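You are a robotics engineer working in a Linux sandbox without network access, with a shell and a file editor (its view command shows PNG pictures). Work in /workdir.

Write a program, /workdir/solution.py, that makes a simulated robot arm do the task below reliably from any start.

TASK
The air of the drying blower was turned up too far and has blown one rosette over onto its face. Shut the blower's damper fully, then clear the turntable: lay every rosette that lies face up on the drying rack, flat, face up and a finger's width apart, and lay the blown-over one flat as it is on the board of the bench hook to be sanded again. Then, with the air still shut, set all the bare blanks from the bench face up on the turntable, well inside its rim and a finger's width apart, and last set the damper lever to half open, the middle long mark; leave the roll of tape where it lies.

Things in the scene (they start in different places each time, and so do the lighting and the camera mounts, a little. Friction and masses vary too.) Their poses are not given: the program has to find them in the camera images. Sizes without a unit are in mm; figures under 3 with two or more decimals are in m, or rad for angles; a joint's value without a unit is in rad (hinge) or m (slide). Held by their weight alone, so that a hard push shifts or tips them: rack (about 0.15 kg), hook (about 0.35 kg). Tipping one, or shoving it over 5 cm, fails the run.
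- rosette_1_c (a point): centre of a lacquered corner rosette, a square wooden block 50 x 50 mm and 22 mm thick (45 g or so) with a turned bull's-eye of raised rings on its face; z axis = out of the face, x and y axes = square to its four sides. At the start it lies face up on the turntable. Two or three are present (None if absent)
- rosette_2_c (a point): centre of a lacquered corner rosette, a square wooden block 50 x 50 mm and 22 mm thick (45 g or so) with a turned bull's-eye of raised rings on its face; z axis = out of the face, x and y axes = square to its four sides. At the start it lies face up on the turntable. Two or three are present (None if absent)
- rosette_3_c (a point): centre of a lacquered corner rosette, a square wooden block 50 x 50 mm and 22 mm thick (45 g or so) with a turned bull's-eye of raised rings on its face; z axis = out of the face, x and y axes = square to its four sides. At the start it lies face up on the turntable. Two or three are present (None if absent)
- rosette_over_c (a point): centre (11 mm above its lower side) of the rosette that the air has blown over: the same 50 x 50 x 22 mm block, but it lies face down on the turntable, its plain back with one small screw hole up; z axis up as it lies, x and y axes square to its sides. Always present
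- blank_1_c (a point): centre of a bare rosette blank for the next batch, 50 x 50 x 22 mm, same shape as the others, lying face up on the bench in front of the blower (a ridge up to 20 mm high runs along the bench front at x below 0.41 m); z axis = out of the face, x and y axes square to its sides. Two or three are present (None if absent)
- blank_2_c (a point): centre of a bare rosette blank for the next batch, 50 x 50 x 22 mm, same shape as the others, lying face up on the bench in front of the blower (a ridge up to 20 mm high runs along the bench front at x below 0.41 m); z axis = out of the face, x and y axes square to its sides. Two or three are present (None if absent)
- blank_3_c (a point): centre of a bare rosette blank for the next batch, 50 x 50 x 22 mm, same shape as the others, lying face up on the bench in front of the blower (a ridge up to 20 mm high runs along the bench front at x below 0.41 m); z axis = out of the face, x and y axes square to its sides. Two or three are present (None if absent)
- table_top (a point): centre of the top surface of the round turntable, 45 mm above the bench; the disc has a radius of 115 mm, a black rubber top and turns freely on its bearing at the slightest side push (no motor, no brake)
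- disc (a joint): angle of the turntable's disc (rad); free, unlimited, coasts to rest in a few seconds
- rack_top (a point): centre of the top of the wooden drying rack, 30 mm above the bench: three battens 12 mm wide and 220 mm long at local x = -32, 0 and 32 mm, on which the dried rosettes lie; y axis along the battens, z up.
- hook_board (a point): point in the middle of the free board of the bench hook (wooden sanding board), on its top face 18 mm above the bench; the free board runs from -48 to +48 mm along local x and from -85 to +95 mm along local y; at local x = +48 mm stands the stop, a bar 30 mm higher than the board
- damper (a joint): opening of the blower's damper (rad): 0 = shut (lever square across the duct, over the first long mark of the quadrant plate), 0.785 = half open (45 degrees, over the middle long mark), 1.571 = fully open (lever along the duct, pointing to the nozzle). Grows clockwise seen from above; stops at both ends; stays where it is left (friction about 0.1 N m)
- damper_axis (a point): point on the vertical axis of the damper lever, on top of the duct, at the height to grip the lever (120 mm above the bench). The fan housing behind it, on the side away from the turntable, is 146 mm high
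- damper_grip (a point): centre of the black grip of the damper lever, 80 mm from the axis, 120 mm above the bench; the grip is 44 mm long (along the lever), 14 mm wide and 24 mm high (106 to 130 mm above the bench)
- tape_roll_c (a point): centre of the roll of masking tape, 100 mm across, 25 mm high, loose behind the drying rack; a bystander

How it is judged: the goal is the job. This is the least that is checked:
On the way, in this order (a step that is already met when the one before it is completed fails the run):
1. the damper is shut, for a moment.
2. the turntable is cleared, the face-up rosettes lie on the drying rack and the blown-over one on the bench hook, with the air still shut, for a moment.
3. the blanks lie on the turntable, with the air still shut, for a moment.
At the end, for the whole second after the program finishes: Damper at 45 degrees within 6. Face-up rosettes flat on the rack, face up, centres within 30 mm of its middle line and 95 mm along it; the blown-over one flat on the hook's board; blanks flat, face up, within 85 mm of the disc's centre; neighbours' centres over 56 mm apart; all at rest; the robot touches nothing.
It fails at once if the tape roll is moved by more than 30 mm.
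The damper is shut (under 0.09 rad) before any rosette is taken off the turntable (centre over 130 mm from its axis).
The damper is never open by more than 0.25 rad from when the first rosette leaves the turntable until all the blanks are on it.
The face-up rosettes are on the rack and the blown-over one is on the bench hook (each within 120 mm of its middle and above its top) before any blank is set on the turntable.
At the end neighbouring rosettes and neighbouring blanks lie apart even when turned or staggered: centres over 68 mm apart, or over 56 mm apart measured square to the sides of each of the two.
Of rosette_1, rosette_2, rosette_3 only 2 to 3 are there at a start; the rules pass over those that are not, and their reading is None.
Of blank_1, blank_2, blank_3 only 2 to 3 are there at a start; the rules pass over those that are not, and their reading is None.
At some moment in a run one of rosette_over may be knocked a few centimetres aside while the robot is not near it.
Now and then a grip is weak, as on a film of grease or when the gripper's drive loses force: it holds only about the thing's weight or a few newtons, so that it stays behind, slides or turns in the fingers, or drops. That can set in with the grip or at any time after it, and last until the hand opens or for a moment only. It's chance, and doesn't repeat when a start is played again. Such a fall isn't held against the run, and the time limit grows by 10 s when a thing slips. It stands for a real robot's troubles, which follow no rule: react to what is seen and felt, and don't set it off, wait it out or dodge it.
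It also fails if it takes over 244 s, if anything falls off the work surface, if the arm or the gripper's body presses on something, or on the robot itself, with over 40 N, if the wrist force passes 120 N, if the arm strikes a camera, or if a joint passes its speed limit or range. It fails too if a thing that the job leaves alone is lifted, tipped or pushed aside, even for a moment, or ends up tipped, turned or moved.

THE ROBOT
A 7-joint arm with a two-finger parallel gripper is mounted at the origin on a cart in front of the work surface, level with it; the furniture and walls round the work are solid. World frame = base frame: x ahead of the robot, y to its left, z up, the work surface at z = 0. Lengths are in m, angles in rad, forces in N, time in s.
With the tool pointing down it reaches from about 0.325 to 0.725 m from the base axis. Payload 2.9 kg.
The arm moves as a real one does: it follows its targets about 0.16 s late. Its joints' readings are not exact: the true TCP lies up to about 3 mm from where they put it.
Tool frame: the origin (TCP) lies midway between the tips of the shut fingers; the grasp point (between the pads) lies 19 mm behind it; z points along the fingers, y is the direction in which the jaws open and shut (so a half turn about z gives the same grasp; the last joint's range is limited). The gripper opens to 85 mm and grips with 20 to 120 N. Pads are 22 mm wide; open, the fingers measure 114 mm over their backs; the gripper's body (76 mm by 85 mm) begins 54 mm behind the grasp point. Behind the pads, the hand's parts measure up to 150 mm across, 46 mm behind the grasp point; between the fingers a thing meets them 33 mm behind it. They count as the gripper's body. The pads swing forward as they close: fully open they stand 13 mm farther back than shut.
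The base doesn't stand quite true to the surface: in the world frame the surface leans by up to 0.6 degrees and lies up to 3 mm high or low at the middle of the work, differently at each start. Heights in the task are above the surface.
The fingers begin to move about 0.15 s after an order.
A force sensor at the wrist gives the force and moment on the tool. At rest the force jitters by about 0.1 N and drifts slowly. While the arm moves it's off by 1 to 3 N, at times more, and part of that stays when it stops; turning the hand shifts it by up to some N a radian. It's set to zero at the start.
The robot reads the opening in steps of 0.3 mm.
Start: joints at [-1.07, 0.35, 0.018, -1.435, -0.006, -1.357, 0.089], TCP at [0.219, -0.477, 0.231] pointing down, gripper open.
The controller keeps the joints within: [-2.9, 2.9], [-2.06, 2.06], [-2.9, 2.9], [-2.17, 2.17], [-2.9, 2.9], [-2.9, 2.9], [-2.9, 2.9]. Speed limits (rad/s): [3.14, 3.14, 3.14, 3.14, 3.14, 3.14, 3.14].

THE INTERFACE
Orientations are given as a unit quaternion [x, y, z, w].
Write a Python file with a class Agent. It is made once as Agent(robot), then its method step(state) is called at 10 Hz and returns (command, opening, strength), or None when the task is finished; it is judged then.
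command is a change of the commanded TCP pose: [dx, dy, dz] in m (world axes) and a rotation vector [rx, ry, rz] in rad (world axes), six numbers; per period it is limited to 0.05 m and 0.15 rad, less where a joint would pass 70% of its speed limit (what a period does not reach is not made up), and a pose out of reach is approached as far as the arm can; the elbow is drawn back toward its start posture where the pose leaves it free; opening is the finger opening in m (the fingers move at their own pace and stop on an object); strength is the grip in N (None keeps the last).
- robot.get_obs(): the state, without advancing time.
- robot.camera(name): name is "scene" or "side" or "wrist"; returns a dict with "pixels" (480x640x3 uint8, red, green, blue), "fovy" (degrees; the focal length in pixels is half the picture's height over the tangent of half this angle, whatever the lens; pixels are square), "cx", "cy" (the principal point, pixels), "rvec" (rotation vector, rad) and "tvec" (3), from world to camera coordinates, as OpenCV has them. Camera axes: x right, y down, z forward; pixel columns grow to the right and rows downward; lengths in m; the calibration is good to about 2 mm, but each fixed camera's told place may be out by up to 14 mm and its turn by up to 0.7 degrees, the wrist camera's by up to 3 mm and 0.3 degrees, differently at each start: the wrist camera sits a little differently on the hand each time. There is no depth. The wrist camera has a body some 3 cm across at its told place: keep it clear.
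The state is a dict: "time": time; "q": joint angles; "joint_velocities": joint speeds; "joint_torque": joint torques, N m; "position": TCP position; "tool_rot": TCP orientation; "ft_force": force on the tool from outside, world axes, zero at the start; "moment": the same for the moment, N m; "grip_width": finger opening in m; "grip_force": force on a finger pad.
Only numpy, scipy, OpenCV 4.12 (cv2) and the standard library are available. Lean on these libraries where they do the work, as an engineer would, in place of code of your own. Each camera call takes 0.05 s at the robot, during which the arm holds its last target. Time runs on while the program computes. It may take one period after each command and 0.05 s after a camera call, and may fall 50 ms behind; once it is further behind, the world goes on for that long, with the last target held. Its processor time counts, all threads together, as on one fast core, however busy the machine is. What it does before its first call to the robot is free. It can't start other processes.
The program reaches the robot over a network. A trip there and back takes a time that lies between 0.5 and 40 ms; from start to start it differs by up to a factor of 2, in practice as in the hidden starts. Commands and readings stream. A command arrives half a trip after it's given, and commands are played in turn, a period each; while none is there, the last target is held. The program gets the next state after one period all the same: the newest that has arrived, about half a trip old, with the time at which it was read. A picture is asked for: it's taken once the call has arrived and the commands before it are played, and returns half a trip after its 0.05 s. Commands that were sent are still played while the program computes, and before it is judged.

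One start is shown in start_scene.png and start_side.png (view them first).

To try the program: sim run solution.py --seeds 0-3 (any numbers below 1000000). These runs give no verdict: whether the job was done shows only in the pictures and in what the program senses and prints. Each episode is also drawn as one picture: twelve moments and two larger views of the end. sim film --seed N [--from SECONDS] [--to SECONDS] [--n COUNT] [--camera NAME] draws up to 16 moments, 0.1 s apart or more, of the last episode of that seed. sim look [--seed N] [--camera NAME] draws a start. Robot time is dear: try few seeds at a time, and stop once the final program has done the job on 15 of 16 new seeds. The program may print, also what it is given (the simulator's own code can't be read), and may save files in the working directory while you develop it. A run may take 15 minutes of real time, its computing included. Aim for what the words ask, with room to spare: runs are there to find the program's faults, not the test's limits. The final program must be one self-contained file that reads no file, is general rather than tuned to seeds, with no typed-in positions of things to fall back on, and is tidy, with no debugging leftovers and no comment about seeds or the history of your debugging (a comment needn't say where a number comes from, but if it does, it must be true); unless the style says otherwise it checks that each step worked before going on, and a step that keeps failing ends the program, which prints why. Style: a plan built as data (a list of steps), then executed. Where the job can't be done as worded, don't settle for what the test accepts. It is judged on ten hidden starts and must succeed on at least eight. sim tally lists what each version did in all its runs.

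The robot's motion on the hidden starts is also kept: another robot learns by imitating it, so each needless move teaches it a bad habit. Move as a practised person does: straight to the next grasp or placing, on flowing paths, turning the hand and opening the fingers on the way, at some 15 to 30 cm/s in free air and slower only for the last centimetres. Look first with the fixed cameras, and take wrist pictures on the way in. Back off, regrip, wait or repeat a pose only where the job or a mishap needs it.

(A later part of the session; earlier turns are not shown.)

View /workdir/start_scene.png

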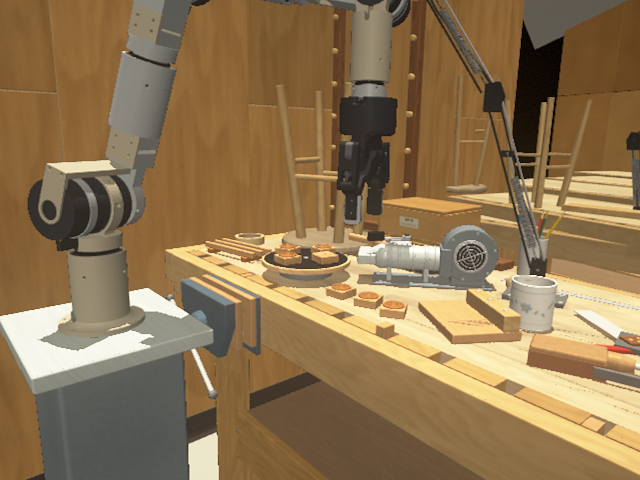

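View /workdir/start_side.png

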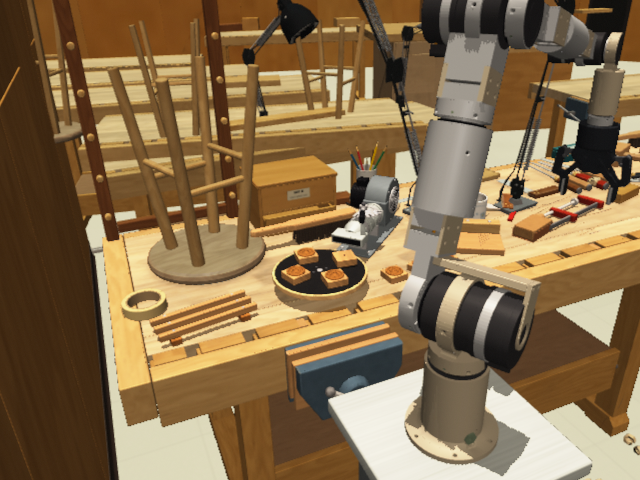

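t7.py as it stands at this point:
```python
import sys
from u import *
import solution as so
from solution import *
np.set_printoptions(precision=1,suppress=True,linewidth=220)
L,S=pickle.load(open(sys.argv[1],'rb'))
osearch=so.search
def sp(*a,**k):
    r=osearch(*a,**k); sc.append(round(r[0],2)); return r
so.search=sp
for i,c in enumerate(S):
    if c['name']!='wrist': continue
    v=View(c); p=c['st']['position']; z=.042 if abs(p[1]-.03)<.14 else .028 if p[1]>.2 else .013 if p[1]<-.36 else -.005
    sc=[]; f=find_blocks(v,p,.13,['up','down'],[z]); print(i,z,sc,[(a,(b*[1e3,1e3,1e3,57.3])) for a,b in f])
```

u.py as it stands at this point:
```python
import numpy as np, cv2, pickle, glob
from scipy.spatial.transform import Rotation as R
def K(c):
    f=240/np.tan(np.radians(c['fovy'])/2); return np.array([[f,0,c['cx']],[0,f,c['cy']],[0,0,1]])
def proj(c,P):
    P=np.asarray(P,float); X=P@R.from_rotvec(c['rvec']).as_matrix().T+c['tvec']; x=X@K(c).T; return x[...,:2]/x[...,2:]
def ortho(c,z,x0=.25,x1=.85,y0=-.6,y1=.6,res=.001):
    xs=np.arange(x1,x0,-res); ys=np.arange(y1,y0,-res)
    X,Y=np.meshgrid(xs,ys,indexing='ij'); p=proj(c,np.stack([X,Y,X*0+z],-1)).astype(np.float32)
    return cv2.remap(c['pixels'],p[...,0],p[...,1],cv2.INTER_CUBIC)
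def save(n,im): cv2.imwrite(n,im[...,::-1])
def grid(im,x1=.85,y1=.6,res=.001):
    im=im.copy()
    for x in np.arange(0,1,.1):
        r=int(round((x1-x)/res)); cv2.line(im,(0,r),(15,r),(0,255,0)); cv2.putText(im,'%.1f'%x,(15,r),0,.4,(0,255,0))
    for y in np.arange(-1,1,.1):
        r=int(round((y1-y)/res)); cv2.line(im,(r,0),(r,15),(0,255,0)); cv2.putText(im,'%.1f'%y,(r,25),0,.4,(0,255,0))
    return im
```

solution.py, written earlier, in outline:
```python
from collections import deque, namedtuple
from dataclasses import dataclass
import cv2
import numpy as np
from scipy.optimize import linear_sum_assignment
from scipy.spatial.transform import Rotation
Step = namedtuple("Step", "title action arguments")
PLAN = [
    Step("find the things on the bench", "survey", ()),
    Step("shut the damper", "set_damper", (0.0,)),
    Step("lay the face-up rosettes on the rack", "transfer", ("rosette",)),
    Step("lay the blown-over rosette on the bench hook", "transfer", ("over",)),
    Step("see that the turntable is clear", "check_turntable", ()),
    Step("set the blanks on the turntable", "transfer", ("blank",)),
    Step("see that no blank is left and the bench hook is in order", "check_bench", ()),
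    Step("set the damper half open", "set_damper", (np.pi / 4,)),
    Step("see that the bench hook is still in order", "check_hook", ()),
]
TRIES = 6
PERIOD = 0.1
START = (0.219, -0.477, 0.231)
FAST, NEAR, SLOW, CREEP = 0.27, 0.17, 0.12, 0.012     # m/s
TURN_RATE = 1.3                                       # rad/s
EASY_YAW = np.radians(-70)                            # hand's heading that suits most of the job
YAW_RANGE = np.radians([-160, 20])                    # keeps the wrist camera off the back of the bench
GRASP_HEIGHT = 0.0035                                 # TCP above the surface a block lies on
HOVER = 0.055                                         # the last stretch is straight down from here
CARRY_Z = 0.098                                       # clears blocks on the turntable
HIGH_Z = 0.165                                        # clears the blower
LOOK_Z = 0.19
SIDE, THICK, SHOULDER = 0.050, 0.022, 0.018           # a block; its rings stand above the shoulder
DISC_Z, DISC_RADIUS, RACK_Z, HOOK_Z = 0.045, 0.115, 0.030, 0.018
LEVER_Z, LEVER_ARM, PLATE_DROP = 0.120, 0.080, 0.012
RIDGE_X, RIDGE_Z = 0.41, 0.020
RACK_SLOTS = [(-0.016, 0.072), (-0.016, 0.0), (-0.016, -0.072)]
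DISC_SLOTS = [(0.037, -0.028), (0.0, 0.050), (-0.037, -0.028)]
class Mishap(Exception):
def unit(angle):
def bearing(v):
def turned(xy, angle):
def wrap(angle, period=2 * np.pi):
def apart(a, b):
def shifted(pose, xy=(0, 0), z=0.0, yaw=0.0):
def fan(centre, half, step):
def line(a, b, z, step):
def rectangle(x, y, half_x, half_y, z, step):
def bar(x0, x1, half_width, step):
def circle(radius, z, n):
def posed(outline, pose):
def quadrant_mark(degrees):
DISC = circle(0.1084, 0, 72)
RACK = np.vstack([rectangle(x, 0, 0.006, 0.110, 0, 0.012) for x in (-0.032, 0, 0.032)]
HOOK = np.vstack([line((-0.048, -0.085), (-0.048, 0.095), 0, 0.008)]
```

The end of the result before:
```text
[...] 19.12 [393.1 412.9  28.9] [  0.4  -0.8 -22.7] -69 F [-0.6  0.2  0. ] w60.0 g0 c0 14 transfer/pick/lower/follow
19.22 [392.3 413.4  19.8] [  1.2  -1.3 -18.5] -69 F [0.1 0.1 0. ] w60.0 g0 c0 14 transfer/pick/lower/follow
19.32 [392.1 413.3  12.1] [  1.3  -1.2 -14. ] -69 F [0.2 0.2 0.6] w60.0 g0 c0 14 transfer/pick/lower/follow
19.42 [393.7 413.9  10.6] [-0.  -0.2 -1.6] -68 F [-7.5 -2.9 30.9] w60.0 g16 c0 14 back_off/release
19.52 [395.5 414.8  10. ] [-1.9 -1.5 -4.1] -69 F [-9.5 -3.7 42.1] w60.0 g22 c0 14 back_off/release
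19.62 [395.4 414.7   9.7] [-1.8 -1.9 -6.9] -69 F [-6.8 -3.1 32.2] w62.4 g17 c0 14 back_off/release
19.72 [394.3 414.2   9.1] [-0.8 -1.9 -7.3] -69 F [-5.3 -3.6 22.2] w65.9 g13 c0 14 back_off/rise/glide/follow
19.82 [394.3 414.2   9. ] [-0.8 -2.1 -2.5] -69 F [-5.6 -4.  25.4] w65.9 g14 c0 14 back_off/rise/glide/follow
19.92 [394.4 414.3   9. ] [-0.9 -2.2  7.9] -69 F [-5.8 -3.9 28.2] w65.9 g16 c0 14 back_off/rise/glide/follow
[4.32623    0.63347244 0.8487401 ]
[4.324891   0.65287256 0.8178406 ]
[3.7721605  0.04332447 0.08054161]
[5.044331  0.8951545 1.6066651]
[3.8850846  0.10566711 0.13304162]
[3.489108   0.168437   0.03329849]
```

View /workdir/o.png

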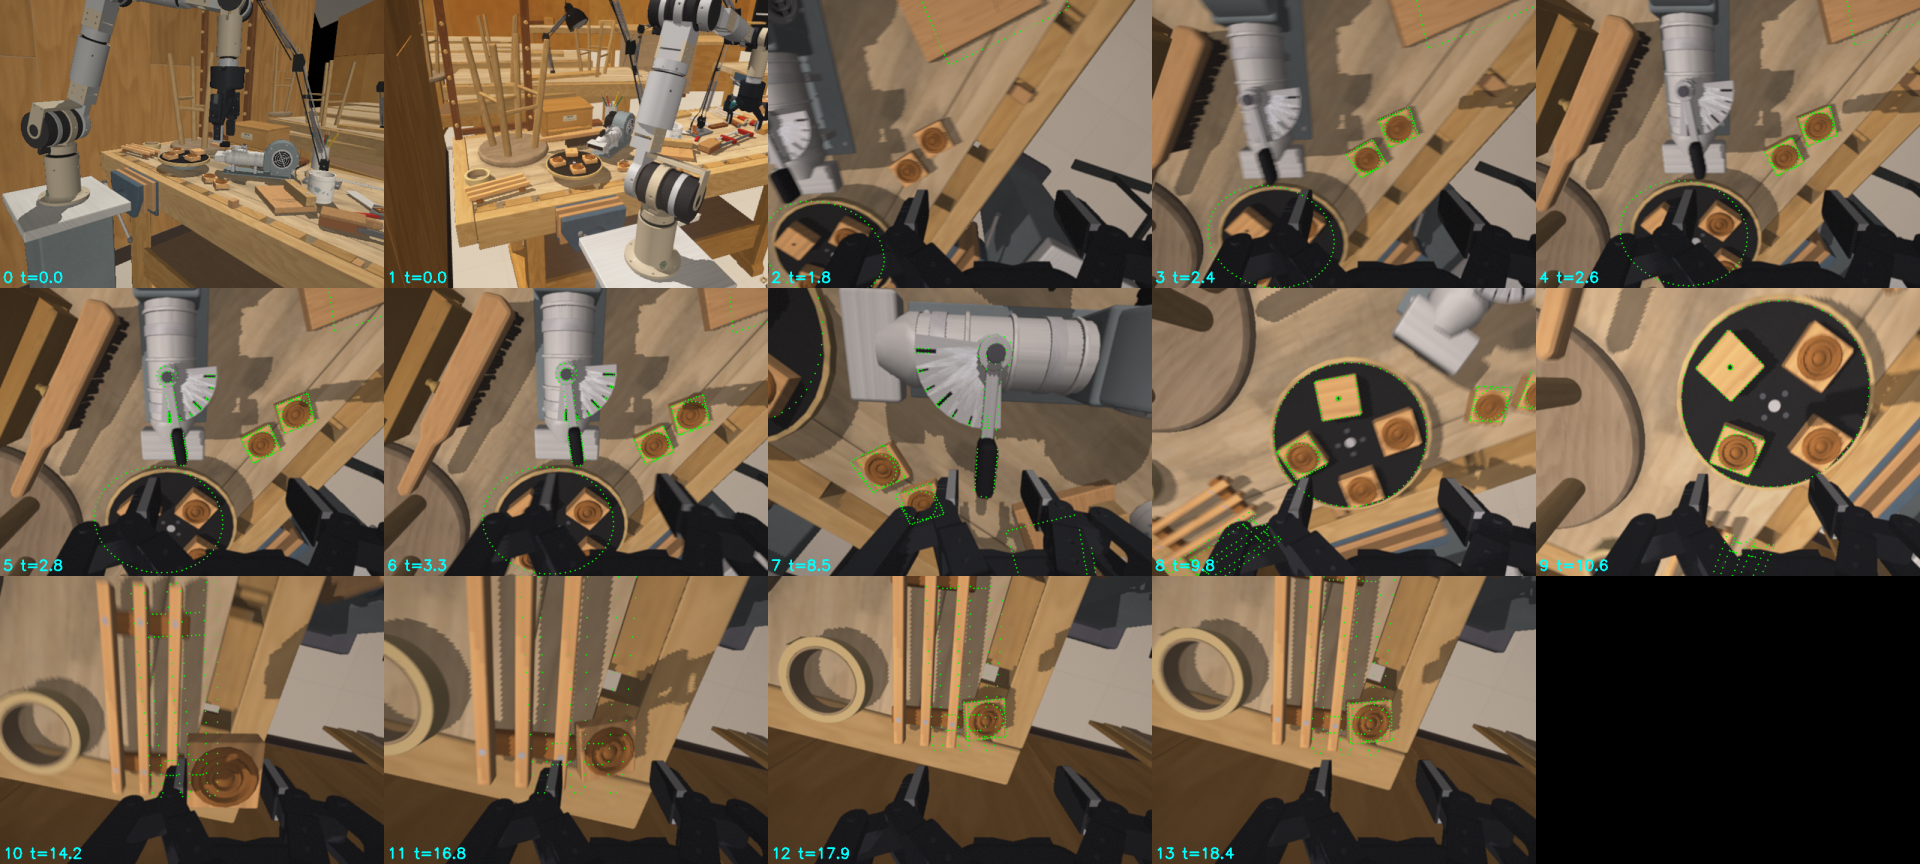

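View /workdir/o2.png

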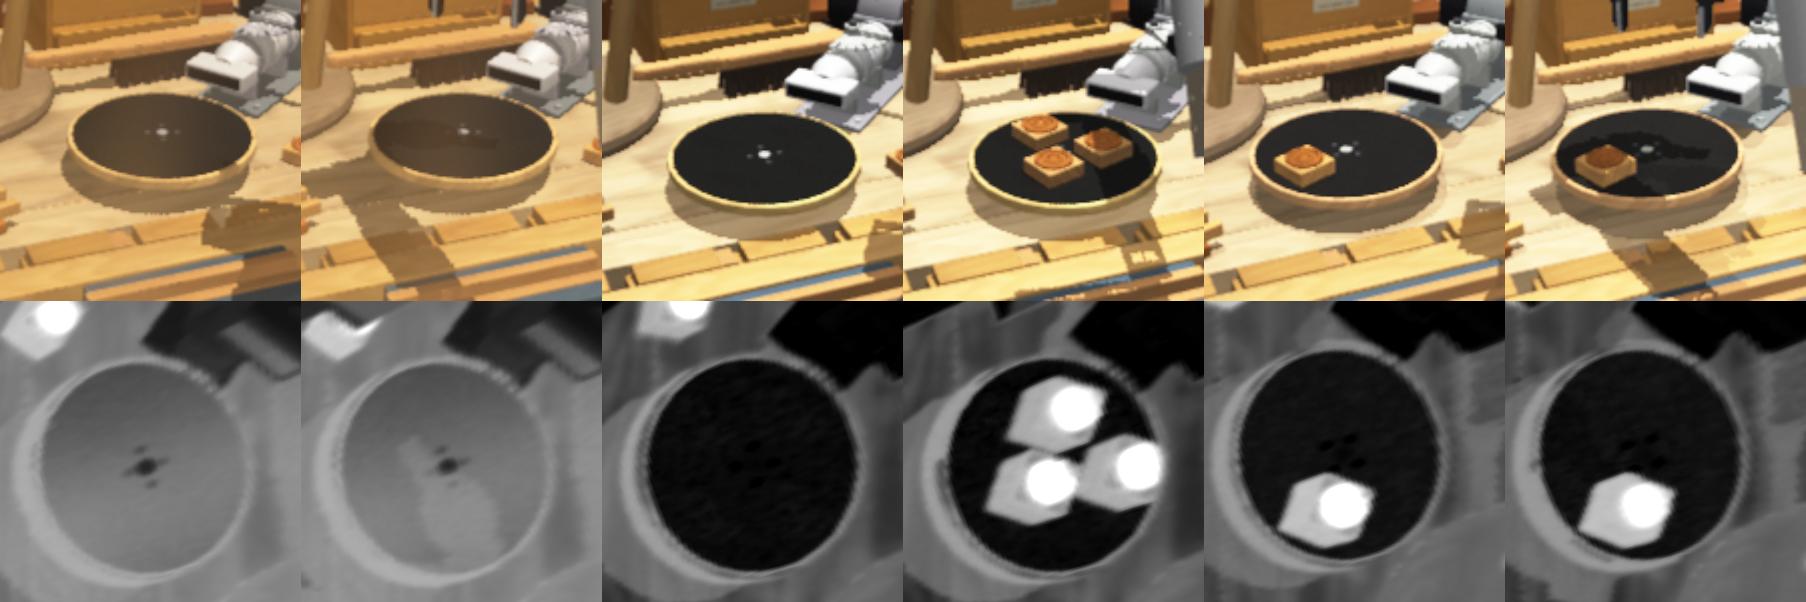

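```bash
cd /workdir; python3 t7.py runs/2243589.pkl | sed 's/array//g' | sed -n 7,8p;python3 t7.py runs/2244173.pkl | sed 's/array//g' | sed -n 5,12p;  cat > t9.py <<'E'
from u import *
from solution import *
np.set_printoptions(precision=3,suppress=True,linewidth=220)
L,S=pickle.load(open('runs/2243589.pkl','rb'))
print(L[0]['w'])
a=[]
for i in (8,9):
    im,_=View(S[i]).from_above(L[-1]['w']['disc']+[0,0,.02,0],.15,.0006); a.append(cv2.cvtColor(np.uint8(np.clip((im[...,1])*120,0,255)),cv2.COLOR_GRAY2RGB)[:480,:480]); print(np.percentile(im[...,1],[50,90,95,99]))
c=S[1];im=c['pixels'].copy()
for u in proj(c,posed(RACK[::2],L[0]['w']['rack'])[0]): im[int(round(u[1])),int(round(u[0]))]=(0,255,0)
a.append(cv2.resize(im[240:400,110:270],None,fx=3,fy=3,interpolation=cv2.INTER_NEAREST))
L2,S2=pickle.load(open('runs/2244173.pkl','rb'))
save('o.png',np.vstack([np.hstack(a+[a[0]*0]),np.hstack([S[3]['pixels'],S[8]['pixels'],S2[6]['pixels']])]))
E
python3 t9.py
```

View /workdir/o.png

```text
8 0.042 [0.59, 0.51, 0.61, 0.27, 0.2, 0.88, 0.07] [('up', ([533. , 106. ,  43. ,   6.1])), ('up', ([511.5, -22.9,  43.3,  -4.8])), ('up', ([453.7,  54.7,  42. ,  -3.7])), ('down', ([586.3,  28.2,  44. , -14.3]))]
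9 0.042 [0.75, 0.82, 0.8, 0.95] [('up', ([531.9, 106.8,  40.5,   7.7])), ('up', ([510.7, -22. ,  41.2,  -3.4])), ('up', ([452.7,  53.6,  41.1,  -3.9])), ('down', ([584.5,  28.6,  40.6, -14.3]))]
6 0.042 [0.86, 0.81, 0.51, 0.93] [('up', ([479. ,   2.1,  43.7,  38.2])), ('up', ([584.2,  85.5,  43.9,  22.6])), ('up', ([493.2, 102.4,  44.6,  28.7])), ('down', ([575.3, -12.6,  43.6, -44.6]))]
7 0.042 [0.87, 0.84, 0.13, 0.96] [('up', ([583.4,  85.4,  43.7,  22.6])), ('up', ([478.3,   2. ,  44. ,  37.9])), ('down', ([574.2, -12.9,  43.7, -44.6]))]
8 0.028 [0.12, 0.17, 0.14] []
9 0.028 [0.55] [('up', ([422.9, 397. ,  30.8,  15.8]))]
10 0.042 [0.92, 0.78, 0.12, 0.11, 0.23] [('up', ([581.7,  85.9,  43.5,  22. ])), ('up', ([490.1, 104.2,  44. ,  28.1]))]
11 0.028 [0.61] [('up', ([441.9, 327. ,  30.6,  15.1]))]
12 0.042 [0.66, 0.92] [('up', ([492.3, 103.8,  43.9,  27.2])), ('down', ([573.1, -13. ,  44.1, -45.9]))]
13 0.013 [0.09] []
{'disc': array([0.544, 0.044, 0.045, 0.   ]), 'rack': array([0.435, 0.345, 0.03 , 0.209]), 'hook': array([ 0.49 , -0.455,  0.018, -0.628]), 'quadrant': array(None, dtype=object), 'lever': array(None, dtype=object)}
[0.492 0.856 1.051 1.277]
[0.499 0.815 1.079 1.285]
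```

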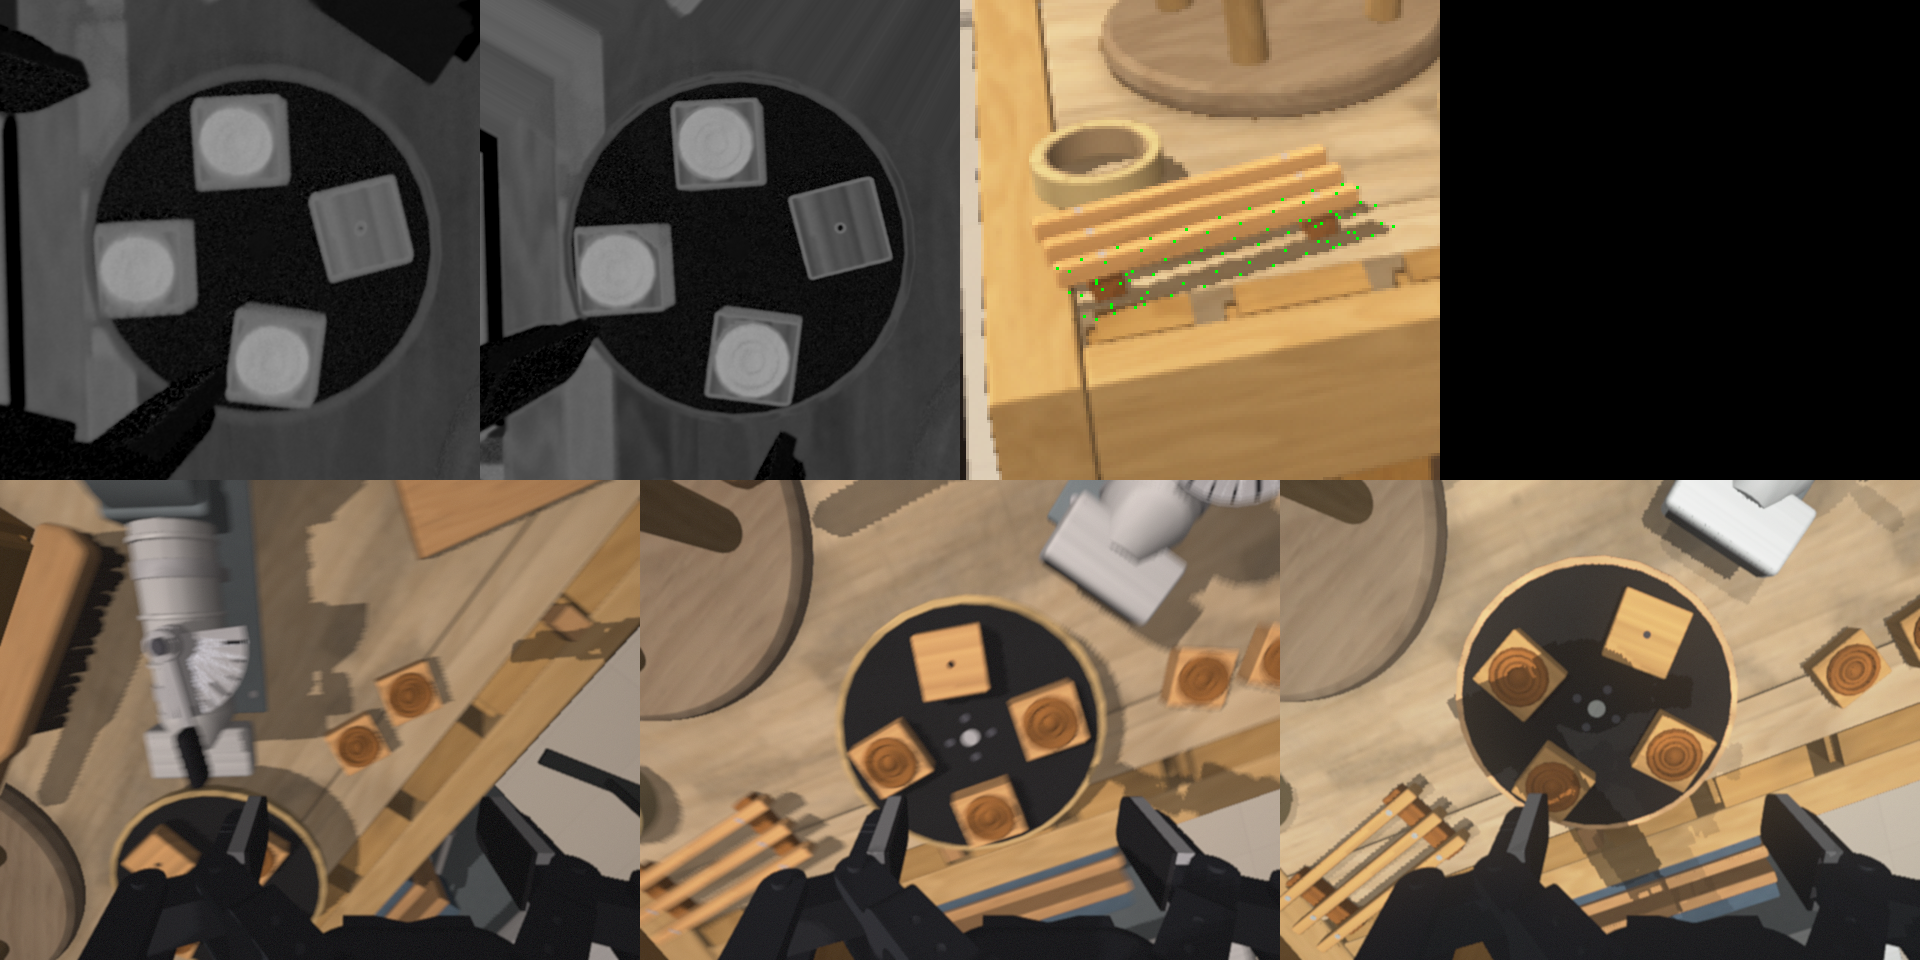

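```bash
cd /workdir; cat > fly.py <<'E'
exec(open('/workdir/dev.py').read())
def fly(s,plan):
    a=s.arm
    try: yield from s.survey()
    except Mishap as m: print(m); return
    heading = bearing(s.blower - s.disc[:2])
    path = a.leg(np.r_[s.blower - 0.02 * unit(heading), LOOK_Z + 0.02, wrap(heading + 0.3)], FAST)
    yield from a.follow(path[:-5]); s.look(); yield from a.follow(path[-5:]); s.look()
    yield from a.glide(np.r_[a.aim[:2],.17,a.aim[3]+.1],NEAR); s.look()
    yaw=EASY_YAW+.6
    yield from a.glide(np.r_[s.disc[:2]-.045*unit(yaw),LOOK_Z,yaw],FAST); yield from a.tick(2); s.look()
    yield from a.glide(np.r_[s.disc[:2]+[.03,0],.11,EASY_YAW],NEAR); s.look()
    yield from a.glide(np.r_[.46,.37,.105,-1.35],FAST); yield from a.glide(np.r_[.46,.405,.09,-1.35],NEAR); s.look()
    yield from a.tick(3); s.look()
Agent.execute=fly
E
mv runs runs0; time sim run fly.py --seeds 20-35 | grep -E "runs/|fixed|Error|ran"; python3 -c "
from u import *
a=[];b=[]
for f in sorted(glob.glob('runs/*')):
  L,S=pickle.load(open(f,'rb'));a.append(S[5]['pixels']);b.append(np.vstack([S[0]['pixels'][180:370,170:600],S[1]['pixels'][180:370,100:530]]))
save('o.png',cv2.resize(np.vstack([np.hstack(a[i:i+4]) for i in range(0,16,4)]),None,fx=.75,fy=.75,interpolation=cv2.INTER_AREA))
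save('o2.png',np.vstack([np.hstack(b[i:i+4]) for i in range(0,16,4)]))"
```

View /workdir/o.png

View /workdir/o2.png

```text
seed 20: ran (8.63 s, 0.11 s of it while the program computed)
    /workdir/runs/2245334.pkl damper False
seed 21: ran (8.25 s, 0.11 s of it while the program computed)
    /workdir/runs/2245313.pkl damper False
seed 22: ran (8.25 s, 0.09 s of it while the program computed)
    /workdir/runs/2245381.pkl damper False
seed 23: ran (8.26 s, 0.09 s of it while the program computed)
    /workdir/runs/2245351.pkl damper False
seed 24: ran (8.3 s, 0.08 s of it while the program computed)
    /workdir/runs/2245657.pkl damper False
seed 25: ran (8.47 s, 0.15 s of it while the program computed)
    /workdir/runs/2245667.pkl damper False
seed 26: ran (8.19 s, 0.12 s of it while the program computed)
    /workdir/runs/2245728.pkl damper False
seed 27: ran (8.19 s, 0.11 s of it while the program computed)
    /workdir/runs/2245701.pkl damper False
seed 28: ran (8.3 s)
    /workdir/runs/2245960.pkl damper False
seed 29: ran (8.28 s)
    /workdir/runs/2246051.pkl damper False
seed 30: ran (8.47 s, 0.17 s of it while the program computed)
    /workdir/runs/2246106.pkl damper False
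seed 31: ran (8.42 s, 0.08 s of it while the program computed)
    /workdir/runs/2246031.pkl damper False
seed 32: ran (8.15 s)
    /workdir/runs/2246469.pkl damper False
seed 33: ran (8.32 s, 0.09 s of it while the program computed)
    /workdir/runs/2246501.pkl damper False
seed 34: ran (8.32 s, 0.07 s of it while the program computed)
    /workdir/runs/2246413.pkl damper False
seed 35: ran (8.22 s, 0.1 s of it while the program computed)
    /workdir/runs/2246403.pkl damper False

real	3m55.009s
user	0m0.039s
sys	0m0.015s
```

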